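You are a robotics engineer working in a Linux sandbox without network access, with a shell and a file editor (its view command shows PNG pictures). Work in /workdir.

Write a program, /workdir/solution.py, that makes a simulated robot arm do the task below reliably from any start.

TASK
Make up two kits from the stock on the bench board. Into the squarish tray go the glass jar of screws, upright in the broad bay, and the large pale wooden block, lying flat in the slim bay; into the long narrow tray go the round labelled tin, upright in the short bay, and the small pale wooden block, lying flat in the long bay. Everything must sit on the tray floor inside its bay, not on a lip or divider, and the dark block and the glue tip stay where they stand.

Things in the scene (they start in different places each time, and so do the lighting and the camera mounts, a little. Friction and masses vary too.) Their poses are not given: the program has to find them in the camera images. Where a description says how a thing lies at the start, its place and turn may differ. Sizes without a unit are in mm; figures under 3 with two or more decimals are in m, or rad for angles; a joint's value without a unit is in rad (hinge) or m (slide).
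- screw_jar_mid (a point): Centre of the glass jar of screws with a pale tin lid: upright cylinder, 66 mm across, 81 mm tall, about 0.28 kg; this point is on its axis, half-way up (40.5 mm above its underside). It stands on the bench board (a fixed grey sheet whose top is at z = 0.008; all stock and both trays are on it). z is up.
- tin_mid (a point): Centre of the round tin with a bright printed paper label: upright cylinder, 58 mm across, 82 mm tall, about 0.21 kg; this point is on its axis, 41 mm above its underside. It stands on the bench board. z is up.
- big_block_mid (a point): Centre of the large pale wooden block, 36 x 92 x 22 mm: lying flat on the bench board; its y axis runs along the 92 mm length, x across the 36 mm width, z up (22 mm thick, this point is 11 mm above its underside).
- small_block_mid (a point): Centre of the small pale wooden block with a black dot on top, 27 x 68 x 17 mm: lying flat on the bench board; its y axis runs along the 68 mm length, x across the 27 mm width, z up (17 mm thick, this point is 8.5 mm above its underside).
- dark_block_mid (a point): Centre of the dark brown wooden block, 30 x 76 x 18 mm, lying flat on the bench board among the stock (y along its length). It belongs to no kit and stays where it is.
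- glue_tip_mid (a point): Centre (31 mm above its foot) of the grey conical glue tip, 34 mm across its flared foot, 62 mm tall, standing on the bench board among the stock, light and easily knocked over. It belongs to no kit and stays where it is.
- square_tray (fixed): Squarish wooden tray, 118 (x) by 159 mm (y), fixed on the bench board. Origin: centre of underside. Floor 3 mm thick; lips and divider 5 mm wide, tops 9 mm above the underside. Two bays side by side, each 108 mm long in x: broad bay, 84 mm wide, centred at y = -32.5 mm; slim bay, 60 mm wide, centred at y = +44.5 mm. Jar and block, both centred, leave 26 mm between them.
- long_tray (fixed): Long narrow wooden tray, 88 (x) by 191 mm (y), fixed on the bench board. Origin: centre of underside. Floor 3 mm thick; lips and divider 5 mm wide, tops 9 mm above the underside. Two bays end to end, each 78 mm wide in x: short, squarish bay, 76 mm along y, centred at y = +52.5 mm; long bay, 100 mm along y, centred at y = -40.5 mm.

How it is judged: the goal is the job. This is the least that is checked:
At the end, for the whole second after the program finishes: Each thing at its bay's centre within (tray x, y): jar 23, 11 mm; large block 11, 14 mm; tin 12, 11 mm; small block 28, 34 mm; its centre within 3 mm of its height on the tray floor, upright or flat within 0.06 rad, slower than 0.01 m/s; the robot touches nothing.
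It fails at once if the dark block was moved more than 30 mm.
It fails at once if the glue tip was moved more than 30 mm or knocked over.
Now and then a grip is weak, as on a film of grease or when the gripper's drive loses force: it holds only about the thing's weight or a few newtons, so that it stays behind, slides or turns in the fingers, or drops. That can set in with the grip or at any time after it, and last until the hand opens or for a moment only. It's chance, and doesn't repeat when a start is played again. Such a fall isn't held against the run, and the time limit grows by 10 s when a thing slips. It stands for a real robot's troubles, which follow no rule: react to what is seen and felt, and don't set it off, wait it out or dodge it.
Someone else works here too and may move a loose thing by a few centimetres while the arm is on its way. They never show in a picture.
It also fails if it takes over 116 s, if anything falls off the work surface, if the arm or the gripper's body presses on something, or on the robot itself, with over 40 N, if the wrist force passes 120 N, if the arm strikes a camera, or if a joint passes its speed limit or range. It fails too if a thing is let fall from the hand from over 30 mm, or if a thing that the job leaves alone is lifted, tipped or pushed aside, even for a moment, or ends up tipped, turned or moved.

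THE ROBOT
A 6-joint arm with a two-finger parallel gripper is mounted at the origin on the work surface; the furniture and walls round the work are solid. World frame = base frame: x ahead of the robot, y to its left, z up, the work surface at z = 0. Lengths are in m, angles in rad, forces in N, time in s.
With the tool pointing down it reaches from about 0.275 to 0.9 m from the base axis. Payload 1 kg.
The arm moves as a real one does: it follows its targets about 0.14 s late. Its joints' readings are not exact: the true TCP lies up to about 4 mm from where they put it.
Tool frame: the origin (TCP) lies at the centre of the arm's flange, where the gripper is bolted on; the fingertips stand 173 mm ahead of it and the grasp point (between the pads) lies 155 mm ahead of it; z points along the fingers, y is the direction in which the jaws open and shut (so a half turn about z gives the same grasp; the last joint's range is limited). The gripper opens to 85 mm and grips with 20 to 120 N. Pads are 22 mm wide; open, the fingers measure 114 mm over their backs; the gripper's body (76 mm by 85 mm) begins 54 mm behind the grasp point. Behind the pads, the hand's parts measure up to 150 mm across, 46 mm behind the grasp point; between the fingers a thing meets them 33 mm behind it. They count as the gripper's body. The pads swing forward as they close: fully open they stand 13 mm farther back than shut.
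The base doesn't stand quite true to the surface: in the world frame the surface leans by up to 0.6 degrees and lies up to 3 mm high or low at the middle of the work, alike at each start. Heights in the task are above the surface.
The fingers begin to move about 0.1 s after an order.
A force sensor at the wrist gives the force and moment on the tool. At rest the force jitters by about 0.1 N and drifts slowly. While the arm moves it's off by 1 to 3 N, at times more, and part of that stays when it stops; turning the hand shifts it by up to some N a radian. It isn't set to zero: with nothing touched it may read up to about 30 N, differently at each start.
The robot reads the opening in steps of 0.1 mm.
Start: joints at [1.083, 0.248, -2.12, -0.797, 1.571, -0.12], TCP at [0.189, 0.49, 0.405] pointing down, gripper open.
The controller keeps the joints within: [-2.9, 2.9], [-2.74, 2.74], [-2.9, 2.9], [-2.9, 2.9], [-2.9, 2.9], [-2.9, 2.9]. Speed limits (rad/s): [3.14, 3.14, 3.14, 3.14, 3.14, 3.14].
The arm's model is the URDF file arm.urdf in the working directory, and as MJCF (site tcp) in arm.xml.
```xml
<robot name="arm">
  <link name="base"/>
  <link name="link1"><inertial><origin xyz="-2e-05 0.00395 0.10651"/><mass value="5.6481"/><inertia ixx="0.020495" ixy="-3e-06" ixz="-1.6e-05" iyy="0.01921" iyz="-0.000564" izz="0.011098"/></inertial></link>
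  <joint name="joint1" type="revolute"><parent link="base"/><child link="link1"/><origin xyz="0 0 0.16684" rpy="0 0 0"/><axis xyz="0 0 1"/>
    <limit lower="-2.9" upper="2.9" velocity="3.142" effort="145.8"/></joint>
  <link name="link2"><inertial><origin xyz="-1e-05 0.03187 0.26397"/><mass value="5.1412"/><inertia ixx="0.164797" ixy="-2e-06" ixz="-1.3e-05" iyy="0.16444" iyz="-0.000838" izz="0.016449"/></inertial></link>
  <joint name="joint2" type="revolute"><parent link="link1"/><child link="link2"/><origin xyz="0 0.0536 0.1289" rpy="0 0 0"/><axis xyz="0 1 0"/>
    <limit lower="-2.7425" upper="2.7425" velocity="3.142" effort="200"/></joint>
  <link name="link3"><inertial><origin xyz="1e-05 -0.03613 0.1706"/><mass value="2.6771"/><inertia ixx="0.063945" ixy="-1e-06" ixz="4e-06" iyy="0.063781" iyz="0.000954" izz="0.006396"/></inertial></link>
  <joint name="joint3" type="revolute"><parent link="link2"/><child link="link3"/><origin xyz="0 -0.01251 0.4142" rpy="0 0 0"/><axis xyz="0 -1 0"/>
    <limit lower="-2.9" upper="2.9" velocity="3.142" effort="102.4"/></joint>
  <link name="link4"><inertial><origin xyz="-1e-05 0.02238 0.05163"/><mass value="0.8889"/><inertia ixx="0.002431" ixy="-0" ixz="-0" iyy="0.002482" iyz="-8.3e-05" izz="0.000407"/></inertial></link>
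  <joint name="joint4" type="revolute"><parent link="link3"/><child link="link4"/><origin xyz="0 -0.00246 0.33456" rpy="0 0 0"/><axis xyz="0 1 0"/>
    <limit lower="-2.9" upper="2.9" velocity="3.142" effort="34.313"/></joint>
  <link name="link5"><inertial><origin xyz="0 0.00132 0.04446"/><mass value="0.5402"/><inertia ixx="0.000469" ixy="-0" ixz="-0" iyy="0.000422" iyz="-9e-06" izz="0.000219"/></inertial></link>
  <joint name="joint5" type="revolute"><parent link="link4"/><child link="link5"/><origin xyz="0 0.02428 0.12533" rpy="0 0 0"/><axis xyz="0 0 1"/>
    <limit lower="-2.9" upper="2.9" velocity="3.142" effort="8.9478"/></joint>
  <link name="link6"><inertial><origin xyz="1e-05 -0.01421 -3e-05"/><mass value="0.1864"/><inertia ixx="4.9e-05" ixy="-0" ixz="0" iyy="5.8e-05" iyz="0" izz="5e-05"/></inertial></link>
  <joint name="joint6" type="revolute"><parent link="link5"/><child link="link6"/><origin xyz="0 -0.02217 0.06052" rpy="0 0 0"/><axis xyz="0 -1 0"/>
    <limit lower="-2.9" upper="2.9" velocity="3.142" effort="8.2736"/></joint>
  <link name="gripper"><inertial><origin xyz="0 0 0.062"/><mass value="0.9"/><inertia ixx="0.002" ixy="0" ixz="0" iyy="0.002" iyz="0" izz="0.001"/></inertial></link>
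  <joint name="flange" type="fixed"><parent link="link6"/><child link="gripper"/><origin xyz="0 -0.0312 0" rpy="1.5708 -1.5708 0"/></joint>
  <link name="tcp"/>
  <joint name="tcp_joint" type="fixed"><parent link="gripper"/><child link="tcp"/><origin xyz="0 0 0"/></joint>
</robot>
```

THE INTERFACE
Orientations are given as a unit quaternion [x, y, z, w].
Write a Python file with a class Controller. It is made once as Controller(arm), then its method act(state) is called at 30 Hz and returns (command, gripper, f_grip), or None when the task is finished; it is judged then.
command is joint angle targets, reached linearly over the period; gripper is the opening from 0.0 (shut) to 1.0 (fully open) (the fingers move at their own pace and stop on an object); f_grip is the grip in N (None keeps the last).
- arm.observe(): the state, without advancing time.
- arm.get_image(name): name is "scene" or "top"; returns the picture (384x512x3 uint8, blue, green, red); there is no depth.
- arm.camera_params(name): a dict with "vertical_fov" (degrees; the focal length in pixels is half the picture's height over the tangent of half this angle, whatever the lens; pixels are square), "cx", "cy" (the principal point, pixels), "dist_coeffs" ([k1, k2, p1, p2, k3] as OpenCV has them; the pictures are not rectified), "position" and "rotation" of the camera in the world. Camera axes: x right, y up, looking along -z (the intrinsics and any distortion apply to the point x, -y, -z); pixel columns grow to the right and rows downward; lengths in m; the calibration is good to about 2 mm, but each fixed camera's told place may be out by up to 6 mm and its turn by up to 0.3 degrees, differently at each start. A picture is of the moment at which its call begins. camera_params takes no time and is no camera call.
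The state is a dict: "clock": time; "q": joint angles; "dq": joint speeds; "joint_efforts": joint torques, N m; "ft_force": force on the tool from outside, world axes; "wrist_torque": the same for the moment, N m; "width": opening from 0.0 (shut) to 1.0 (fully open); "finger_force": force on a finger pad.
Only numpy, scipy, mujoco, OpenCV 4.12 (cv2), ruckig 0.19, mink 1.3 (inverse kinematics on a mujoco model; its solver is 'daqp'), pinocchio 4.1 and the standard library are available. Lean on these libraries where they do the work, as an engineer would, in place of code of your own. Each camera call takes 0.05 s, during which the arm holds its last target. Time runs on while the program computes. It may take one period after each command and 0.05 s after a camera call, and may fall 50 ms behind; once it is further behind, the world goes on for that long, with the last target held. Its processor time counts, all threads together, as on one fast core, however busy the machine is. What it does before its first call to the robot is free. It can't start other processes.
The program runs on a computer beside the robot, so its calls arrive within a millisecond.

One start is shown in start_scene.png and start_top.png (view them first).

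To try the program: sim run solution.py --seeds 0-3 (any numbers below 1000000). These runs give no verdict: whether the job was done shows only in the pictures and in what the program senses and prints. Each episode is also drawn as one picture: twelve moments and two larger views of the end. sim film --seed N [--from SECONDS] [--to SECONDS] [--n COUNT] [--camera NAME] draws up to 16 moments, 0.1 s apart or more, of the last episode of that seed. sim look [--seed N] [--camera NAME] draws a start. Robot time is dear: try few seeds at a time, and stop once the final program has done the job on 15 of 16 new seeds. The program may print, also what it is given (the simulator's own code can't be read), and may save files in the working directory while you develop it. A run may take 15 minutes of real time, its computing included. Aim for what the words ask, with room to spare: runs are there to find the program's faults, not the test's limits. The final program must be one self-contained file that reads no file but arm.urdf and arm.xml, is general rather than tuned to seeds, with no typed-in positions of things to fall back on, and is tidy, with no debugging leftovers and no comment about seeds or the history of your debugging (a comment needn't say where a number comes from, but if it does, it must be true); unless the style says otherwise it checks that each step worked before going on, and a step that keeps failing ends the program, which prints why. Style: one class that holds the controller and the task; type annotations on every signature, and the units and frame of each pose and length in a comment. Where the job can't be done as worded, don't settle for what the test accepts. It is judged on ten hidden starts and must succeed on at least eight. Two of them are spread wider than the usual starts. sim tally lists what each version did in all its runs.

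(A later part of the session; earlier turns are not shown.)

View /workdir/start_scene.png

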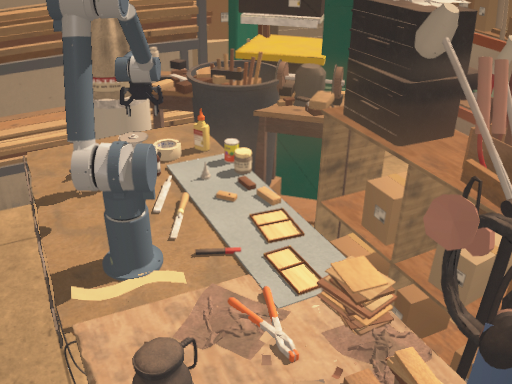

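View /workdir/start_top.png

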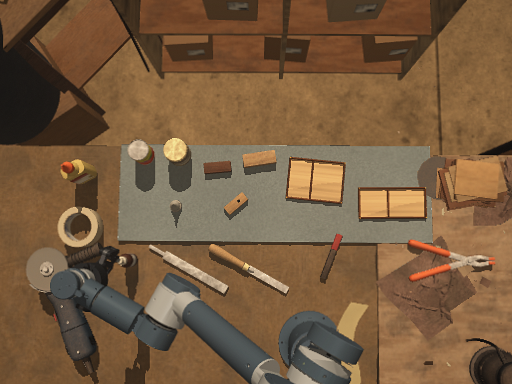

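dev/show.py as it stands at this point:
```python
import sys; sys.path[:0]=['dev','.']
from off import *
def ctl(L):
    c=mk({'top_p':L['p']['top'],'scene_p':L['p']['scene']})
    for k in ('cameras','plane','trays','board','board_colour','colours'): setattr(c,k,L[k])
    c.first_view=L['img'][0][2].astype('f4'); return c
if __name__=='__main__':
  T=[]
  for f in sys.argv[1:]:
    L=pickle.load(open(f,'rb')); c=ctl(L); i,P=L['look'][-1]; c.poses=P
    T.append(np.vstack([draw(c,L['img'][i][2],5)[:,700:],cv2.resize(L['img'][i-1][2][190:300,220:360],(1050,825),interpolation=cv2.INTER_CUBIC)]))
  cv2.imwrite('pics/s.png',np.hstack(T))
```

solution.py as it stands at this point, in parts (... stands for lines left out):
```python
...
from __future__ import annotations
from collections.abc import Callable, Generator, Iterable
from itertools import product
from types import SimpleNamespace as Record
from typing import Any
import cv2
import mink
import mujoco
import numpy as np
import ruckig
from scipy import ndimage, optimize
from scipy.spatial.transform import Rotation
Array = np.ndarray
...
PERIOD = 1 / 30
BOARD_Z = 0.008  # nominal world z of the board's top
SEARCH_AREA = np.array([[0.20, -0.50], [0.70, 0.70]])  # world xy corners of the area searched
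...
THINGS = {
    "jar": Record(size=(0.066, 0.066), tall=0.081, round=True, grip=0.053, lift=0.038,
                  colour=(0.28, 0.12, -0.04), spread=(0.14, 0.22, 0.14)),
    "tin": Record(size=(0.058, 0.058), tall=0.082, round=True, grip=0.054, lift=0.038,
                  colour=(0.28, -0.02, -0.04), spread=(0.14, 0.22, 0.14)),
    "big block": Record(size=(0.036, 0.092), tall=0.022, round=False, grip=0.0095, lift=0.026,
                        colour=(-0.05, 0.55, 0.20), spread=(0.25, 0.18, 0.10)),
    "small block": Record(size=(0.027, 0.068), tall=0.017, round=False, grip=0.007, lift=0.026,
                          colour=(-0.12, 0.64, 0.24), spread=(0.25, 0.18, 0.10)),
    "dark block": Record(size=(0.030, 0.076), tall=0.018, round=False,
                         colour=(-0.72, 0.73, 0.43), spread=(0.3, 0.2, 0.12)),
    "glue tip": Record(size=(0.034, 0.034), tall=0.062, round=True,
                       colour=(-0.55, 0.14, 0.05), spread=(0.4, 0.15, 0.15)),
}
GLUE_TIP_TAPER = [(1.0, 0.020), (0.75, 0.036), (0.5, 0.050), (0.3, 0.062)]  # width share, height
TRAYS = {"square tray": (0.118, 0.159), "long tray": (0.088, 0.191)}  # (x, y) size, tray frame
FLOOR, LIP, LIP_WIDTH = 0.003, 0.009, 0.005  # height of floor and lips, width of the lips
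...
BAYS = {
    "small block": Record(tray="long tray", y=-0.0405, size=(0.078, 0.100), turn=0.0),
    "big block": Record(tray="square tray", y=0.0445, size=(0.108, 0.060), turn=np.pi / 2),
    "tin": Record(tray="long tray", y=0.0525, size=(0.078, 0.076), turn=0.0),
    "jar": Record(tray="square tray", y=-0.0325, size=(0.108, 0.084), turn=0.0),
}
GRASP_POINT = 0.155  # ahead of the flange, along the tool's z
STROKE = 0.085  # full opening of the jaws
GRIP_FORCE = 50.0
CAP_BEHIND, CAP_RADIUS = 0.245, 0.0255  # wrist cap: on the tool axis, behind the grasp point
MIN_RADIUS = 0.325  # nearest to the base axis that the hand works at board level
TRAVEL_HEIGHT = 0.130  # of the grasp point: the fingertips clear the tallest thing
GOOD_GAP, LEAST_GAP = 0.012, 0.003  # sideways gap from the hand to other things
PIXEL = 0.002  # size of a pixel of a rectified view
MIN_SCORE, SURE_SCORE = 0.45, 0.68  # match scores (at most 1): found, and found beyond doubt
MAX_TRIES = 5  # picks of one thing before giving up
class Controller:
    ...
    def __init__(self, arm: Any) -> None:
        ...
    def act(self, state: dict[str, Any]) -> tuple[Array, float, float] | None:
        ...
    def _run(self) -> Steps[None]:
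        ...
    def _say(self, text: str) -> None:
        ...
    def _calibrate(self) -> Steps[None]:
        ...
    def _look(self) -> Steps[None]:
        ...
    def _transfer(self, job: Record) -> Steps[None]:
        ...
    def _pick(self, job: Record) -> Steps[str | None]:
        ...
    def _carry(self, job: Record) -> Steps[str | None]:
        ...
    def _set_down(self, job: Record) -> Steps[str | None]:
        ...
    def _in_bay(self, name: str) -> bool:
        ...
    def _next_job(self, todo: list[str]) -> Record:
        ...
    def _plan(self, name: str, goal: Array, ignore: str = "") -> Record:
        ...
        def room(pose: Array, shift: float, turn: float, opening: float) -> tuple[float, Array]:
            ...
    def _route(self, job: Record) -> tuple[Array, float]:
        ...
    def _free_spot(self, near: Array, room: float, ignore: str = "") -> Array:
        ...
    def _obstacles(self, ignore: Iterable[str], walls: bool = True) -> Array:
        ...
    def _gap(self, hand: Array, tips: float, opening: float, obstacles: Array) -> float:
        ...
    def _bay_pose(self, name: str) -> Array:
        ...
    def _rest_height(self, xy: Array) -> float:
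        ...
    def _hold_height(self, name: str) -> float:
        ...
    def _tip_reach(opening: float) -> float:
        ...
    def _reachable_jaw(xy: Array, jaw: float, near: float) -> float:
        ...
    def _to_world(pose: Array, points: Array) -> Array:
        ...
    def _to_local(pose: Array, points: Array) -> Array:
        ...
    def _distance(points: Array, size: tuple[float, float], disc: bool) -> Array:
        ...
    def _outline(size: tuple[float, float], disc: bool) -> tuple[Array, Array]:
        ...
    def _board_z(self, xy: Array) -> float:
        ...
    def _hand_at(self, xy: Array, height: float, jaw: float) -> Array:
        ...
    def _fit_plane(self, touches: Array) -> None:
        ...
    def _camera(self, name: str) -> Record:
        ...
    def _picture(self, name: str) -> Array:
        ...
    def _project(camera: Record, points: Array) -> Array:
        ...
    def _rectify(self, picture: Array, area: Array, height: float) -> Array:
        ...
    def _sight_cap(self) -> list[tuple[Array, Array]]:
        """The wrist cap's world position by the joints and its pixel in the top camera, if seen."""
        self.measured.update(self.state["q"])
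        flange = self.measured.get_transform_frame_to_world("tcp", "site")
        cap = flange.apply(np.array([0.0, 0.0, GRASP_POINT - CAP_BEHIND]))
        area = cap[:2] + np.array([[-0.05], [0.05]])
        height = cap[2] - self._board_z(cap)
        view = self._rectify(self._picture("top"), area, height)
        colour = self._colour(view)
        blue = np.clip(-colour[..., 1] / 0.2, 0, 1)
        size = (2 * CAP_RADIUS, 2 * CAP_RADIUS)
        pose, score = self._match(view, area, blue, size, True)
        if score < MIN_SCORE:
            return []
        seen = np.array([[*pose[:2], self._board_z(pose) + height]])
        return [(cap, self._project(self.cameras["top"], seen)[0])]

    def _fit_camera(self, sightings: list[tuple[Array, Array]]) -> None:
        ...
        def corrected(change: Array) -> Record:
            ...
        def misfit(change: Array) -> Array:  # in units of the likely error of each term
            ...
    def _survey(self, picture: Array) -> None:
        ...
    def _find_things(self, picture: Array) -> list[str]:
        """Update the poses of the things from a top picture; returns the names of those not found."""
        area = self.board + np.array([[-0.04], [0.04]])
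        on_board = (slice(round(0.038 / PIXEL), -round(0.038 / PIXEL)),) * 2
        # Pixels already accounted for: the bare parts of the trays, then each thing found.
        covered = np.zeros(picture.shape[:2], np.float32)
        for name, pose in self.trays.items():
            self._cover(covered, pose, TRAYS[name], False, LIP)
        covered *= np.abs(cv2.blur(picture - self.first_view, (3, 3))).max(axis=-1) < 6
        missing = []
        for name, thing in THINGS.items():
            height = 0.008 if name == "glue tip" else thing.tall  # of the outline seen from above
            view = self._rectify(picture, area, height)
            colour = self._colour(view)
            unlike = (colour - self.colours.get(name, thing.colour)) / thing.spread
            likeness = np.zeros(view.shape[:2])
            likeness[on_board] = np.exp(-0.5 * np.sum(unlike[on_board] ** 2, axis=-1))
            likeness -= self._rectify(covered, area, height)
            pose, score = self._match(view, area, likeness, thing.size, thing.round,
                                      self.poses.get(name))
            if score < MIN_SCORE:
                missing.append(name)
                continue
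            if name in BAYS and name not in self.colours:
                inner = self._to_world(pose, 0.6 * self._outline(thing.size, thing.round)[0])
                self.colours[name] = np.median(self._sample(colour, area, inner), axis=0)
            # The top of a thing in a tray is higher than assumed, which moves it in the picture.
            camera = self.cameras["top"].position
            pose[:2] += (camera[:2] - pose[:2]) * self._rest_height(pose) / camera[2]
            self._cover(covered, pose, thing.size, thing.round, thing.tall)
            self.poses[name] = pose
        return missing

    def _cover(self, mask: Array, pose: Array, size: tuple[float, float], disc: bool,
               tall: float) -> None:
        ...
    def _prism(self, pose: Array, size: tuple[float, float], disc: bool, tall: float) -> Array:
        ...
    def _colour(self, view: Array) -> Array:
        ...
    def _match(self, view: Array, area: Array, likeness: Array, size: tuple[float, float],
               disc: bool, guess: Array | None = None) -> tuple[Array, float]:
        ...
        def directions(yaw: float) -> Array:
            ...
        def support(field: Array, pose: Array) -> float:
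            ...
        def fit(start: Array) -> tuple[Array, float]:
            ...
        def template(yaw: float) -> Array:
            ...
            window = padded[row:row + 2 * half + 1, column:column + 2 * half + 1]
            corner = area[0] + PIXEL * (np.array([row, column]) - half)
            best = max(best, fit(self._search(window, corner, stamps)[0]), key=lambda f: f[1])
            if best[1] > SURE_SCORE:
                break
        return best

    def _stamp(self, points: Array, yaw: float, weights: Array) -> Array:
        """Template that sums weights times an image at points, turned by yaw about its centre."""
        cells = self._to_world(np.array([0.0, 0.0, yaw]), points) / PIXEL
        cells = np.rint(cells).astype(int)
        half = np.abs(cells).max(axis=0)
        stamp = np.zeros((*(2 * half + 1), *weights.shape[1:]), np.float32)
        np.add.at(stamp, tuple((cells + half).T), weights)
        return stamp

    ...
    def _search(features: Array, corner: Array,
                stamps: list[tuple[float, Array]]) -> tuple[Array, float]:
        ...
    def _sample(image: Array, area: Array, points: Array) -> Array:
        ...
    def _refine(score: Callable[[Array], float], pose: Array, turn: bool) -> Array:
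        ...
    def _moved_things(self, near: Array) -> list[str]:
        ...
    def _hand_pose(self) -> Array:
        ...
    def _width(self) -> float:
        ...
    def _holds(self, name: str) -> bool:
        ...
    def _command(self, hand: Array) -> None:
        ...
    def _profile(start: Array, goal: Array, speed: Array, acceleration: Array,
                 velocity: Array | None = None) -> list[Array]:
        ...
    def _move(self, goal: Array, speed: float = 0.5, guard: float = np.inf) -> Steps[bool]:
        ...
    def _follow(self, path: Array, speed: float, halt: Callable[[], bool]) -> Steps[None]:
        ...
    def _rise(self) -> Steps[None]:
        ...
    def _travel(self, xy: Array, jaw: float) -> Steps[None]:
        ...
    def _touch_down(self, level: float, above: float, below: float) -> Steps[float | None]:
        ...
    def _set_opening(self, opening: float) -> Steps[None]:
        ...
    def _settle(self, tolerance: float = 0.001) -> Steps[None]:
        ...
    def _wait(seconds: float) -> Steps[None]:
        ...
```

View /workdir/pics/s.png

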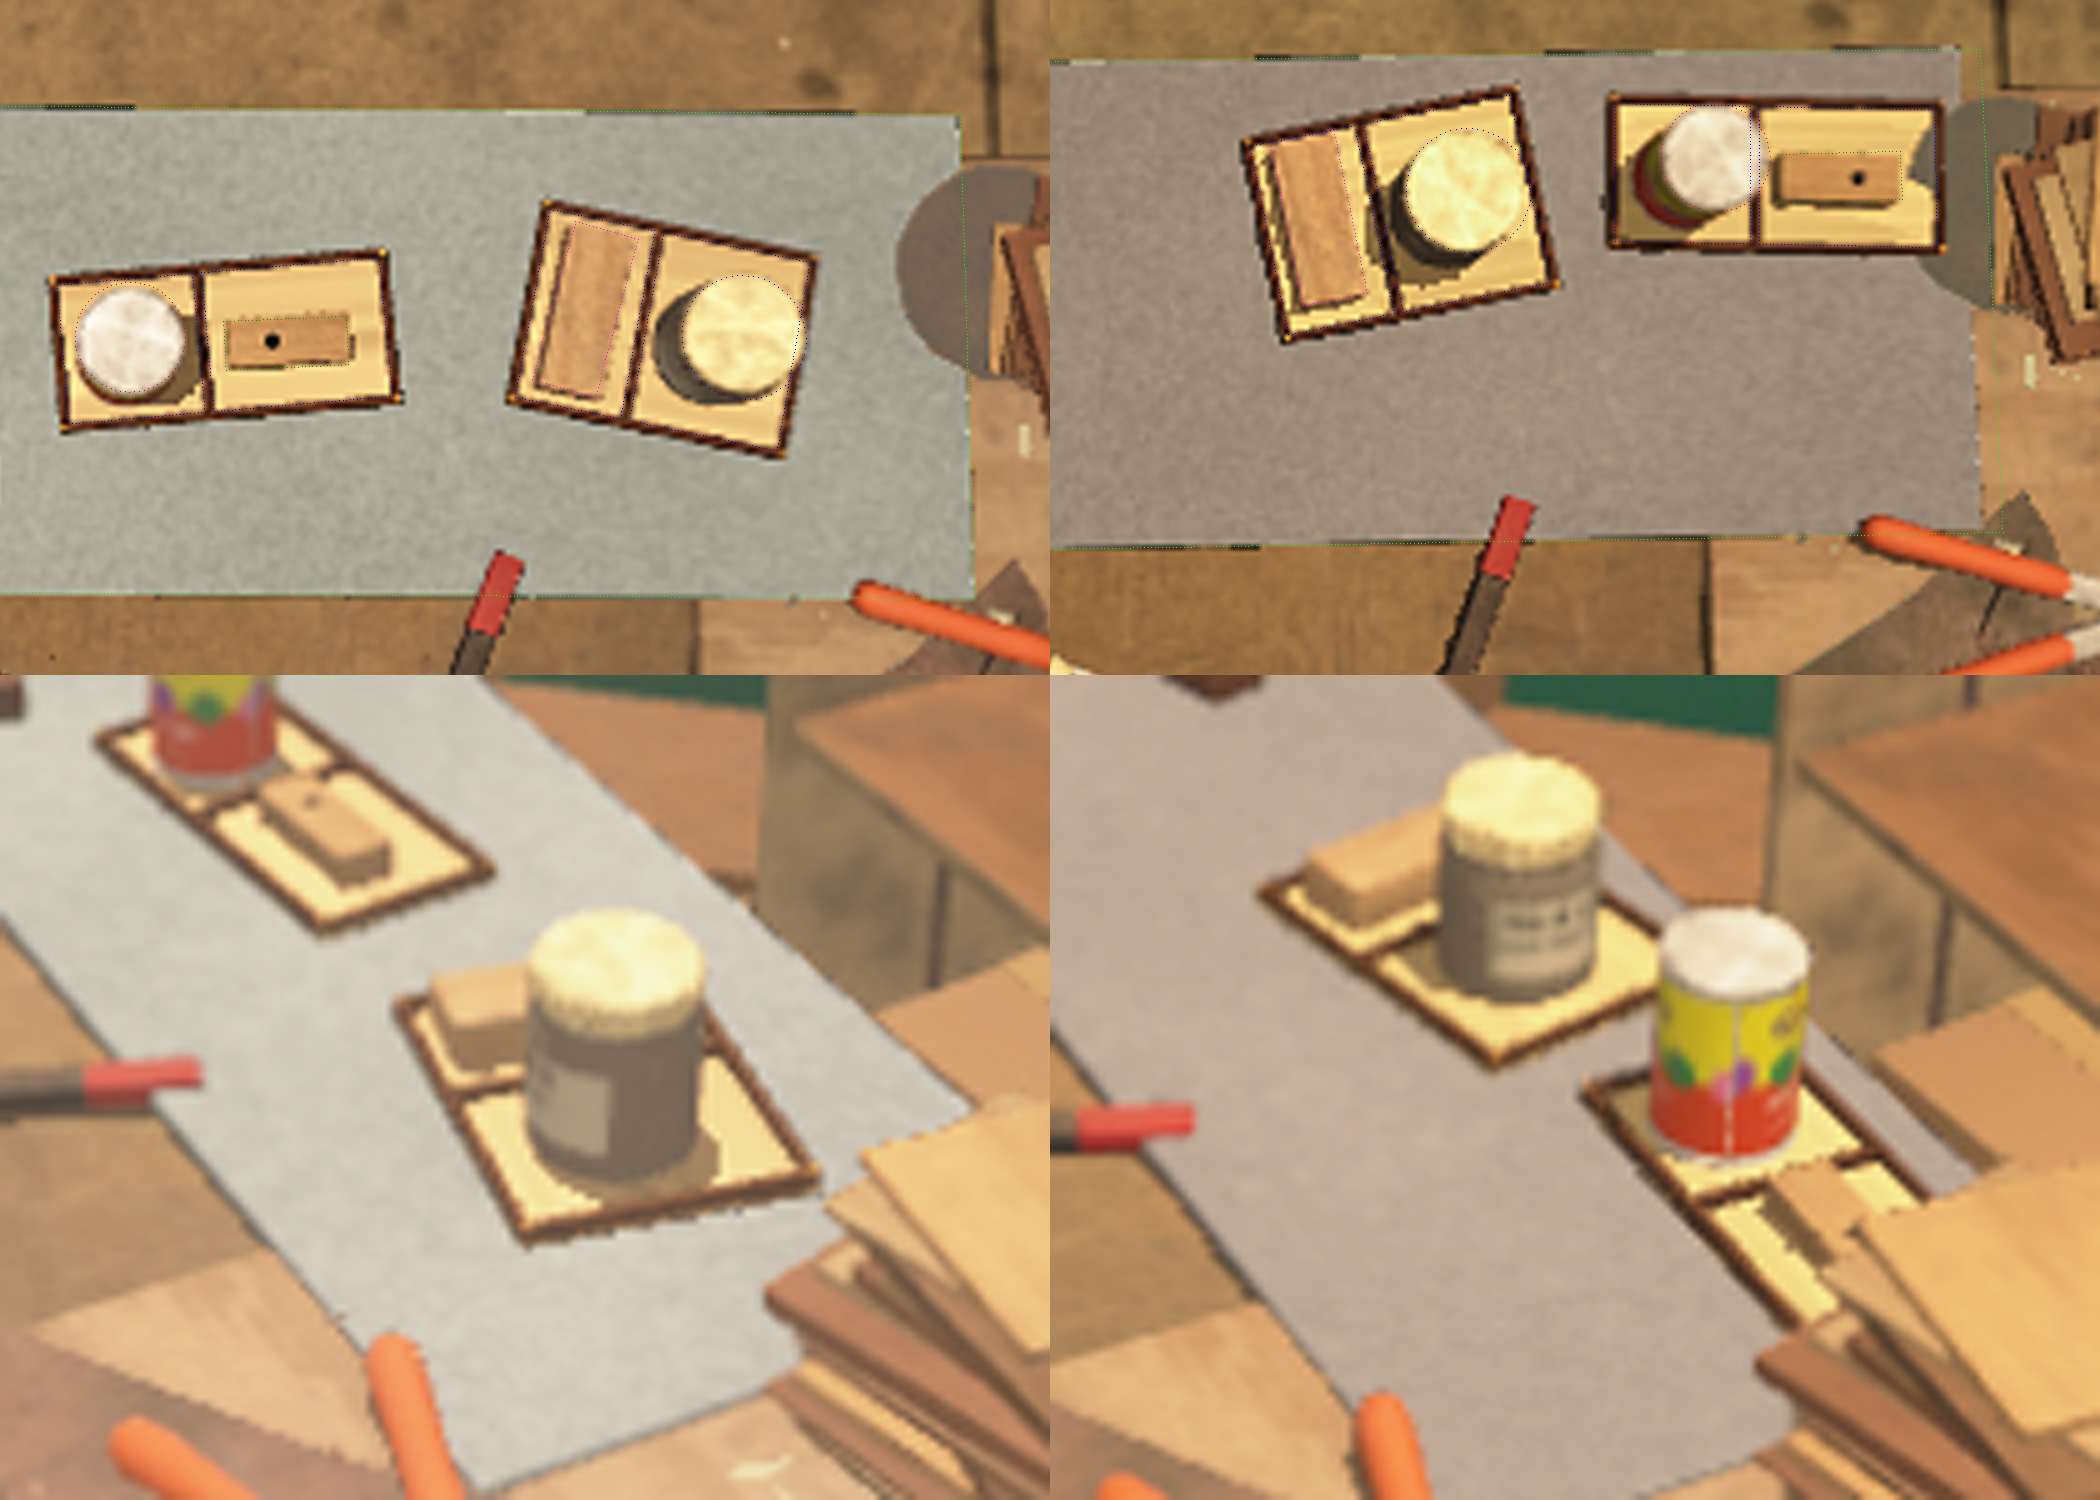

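```bash
cd /workdir; python - <<'E'
s=open('solution.py').read()
def rep(a,b):
    global s
    assert s.count(a)==1,(s.count(a),a); s=s.replace(a,b)
rep('''    def _stamp(self''','''    def _trace(self, view: Array, area: Array, pose: Array, size: tuple[float, float],
               disc: bool) -> Array:
        """Sharpen a pose on the places where the colour of a top face ends, all round it.

        Every place has the same weight, so dark sides and shadows do not pull the fit their way.
        """
        points, normals = self._outline(size, disc)
        outward = np.column_stack([np.cos(normals), np.sin(normals)])
        outward *= np.sign(np.sum(outward * points, axis=1))[:, None]
        offsets = np.arange(-0.007, 0.006, 0.0005)
        rays = self._to_world(pose, points[:, None] + offsets[:, None] * outward[:, None])
        colours = self._sample(view, area, rays.reshape(-1, 2)).reshape(len(points), -1, 3)
        change = np.linalg.norm(colours - colours[:, :4].mean(axis=1, keepdims=True), axis=-1)
        slope = np.gradient(change, axis=1)
        peaks = ((slope == ndimage.maximum_filter1d(slope, 5, axis=1))
                 & (slope > np.maximum(2.5, 0.25 * slope.max(axis=1, keepdims=True))))
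        seen = peaks.any(axis=1)
        if seen.mean() < 0.5:
            return pose
        reach = offsets[np.argmax(peaks, axis=1)]
        # Unknowns: the shift, the turn, and how much larger than its size the top looks.
        lever = points[:, 0] * outward[:, 1] - points[:, 1] * outward[:, 0]
        rows = np.column_stack([outward, lever, np.ones(len(points))])[seen]
        shift = optimize.least_squares(lambda x: (rows @ x - reach[seen]) / 0.0008, np.zeros(4),
                                       loss="cauchy", x_scale=(1e-3, 1e-3, 0.02, 1e-3)).x
        self.dbg = shift, seen.mean(), np.median(np.abs(rows @ shift - reach[seen]))
        return np.array([*self._to_world(pose, shift[:2]), pose[2] + shift[2] * (not disc)])

    def _stamp(self''')
rep('''            if name in BAYS and name not in self.colours:
''','''            if name != "glue tip":
                pose = self._trace(view, area, pose, thing.size, thing.round)
            if name in BAYS and name not in self.colours:
''')
rep('''        seen = np.array([[*pose[:2]''','''        pose = self._trace(view, area, pose, size, True)
        seen = np.array([[*pose[:2]''')
open('solution.py','w').write(s)
E
cat > dev/tr.py <<'E'
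import sys; sys.path[:0]=['dev','.']
from show import *
T=[]
for f in sys.argv[1:]:
    L=pickle.load(open(f,'rb')); c=ctl(L); c.colours={}; tr=c._trace; row=[]
    def t2(view,area,pose,size,disc):
        p=tr(view,area,pose,size,disc); print('   ',size,np.round(c.dbg[0]*[1e3,1e3,1,1e3],2),round(c.dbg[1],2),round(c.dbg[2]*1e3,2))
        k=8; M=np.array([[k,0,-k*(p[1]-area[0][1])/.002+220],[0,k,-k*(p[0]-area[0][0])/.002+220]]); o=np.clip(cv2.warpAffine(view,M,(440,440),flags=cv2.INTER_CUBIC),0,255).astype('u1')
        for q,col in((pose,(255,0,0)),(p,(0,0,255))):
            for u in (c._to_world(q,c._outline(size,disc)[0])-p[:2])/.002*k+220: cv2.circle(o,(int(round(u[1])),int(round(u[0]))),1,col,-1)
        row.append(o); return p
    c._trace=t2
    c.cameras=dict(c.cameras); cal=c.cameras['top']; c.cameras['top']=c._camera('top')
    for t,n,im,tg,q in L['img'][1:4]:
        c.arm.d['top']=im; c.state={'q':q}; sg=c._sight_cap(); print(sg[0][1]-c._project(c.cameras['top'],sg[0][0][None])[0])
    c.cameras['top']=cal; row.append(row[0]*0); T.append(np.hstack(row)); 
    for i,P in (L['look'][1],L['look'][-1]):
        row.clear(); c._find_things(L['img'][i][2].astype('f4')); T.append(np.hstack(row[:4]))
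    for n in S.BAYS: print(n,(c._to_local(c.trays[S.BAYS[n].tray],c.poses[n][:2])-(0,S.BAYS[n].y))*1e3)
cv2.imwrite('pics/s.png',np.vstack(T[:5]))
E
python dev/tr.py data/r1799215885381.pkl data/r1799215885314.pkl
```

View /workdir/pics/s.png

```text
    (0.051, 0.051) [-1.27  0.42 -0.02 -1.04] 1.0 0.59
[ 0.441 -2.482]
    (0.051, 0.051) [-1.46  1.02 -0.   -1.07] 1.0 0.45
[ 0.603 -1.645]
    (0.051, 0.051) [-0.38  0.03  0.02 -0.08] 1.0 0.59
[ 0.925 -1.294]
    (0.066, 0.066) [ 1.85  0.21  0.04 -1.59] 1.0 0.51
    (0.058, 0.058) [-2.07  0.    0.01 -2.17] 1.0 0.46
    (0.036, 0.092) [-1.2   0.17  0.   -0.84] 1.0 0.52
    (0.027, 0.068) [-0.49  0.2  -0.01 -0.42] 1.0 0.33
    (0.03, 0.076) [-0.14  0.29 -0.01  1.3 ] 1.0 0.23
    (0.066, 0.066) [ 2.28  0.5  -0.01 -1.73] 1.0 0.49
    (0.058, 0.058) [-2.87 -0.66 -0.04 -2.25] 1.0 0.49
    (0.036, 0.092) [ 0.53 -0.61  0.    0.1 ] 0.98 0.9
    (0.027, 0.068) [ 2.02 -2.12  0.   -0.76] 1.0 0.71
    (0.03, 0.076) [-0.12 -0.16 -0.01  1.31] 1.0 0.22
small block [-3.557  5.134]
big block [0.676 1.444]
tin [-4.241  0.696]
jar [-4.618  5.33 ]
    (0.051, 0.051) [-1.8  -0.42 -0.01 -1.36] 1.0 0.51
[-2.351  1.849]
    (0.051, 0.051) [-0.84 -0.48  0.   -0.39] 1.0 0.65
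[-2.061  1.785]
    (0.051, 0.051) [-0.55  0.44 -0.02 -0.55] 1.0 0.78
[-2.457  2.195]
    (0.066, 0.066) [ 0.33  0.01 -0.   -1.4 ] 1.0 0.38
    (0.058, 0.058) [-1.02  0.36  0.   -1.72] 1.0 0.45
    (0.036, 0.092) [-0.62  0.48 -0.   -0.8 ] 1.0 0.42
    (0.027, 0.068) [ 0.46  0.35 -0.   -0.53] 0.99 0.48
    (0.03, 0.076) [ 3.46 -1.64  0.01 -0.29] 1.0 0.48
    (0.066, 0.066) [-0.98  2.65 -0.   -2.43] 1.0 0.65
    (0.058, 0.058) [ 0.44  1.71  0.01 -2.07] 1.0 0.82
    (0.036, 0.092) [ 0.49  0.15  0.01 -0.51] 1.0 0.77
    (0.027, 0.068) [-0.1  -0.07 -0.04 -0.64] 0.99 0.58
    (0.03, 0.076) [-0.07 -0.02  0.01 -0.25] 1.0 0.61
small block [-1.923  6.894]
big block [4.894 2.219]
tin [-2.182  0.513]
jar [-3.301  6.23 ]
```

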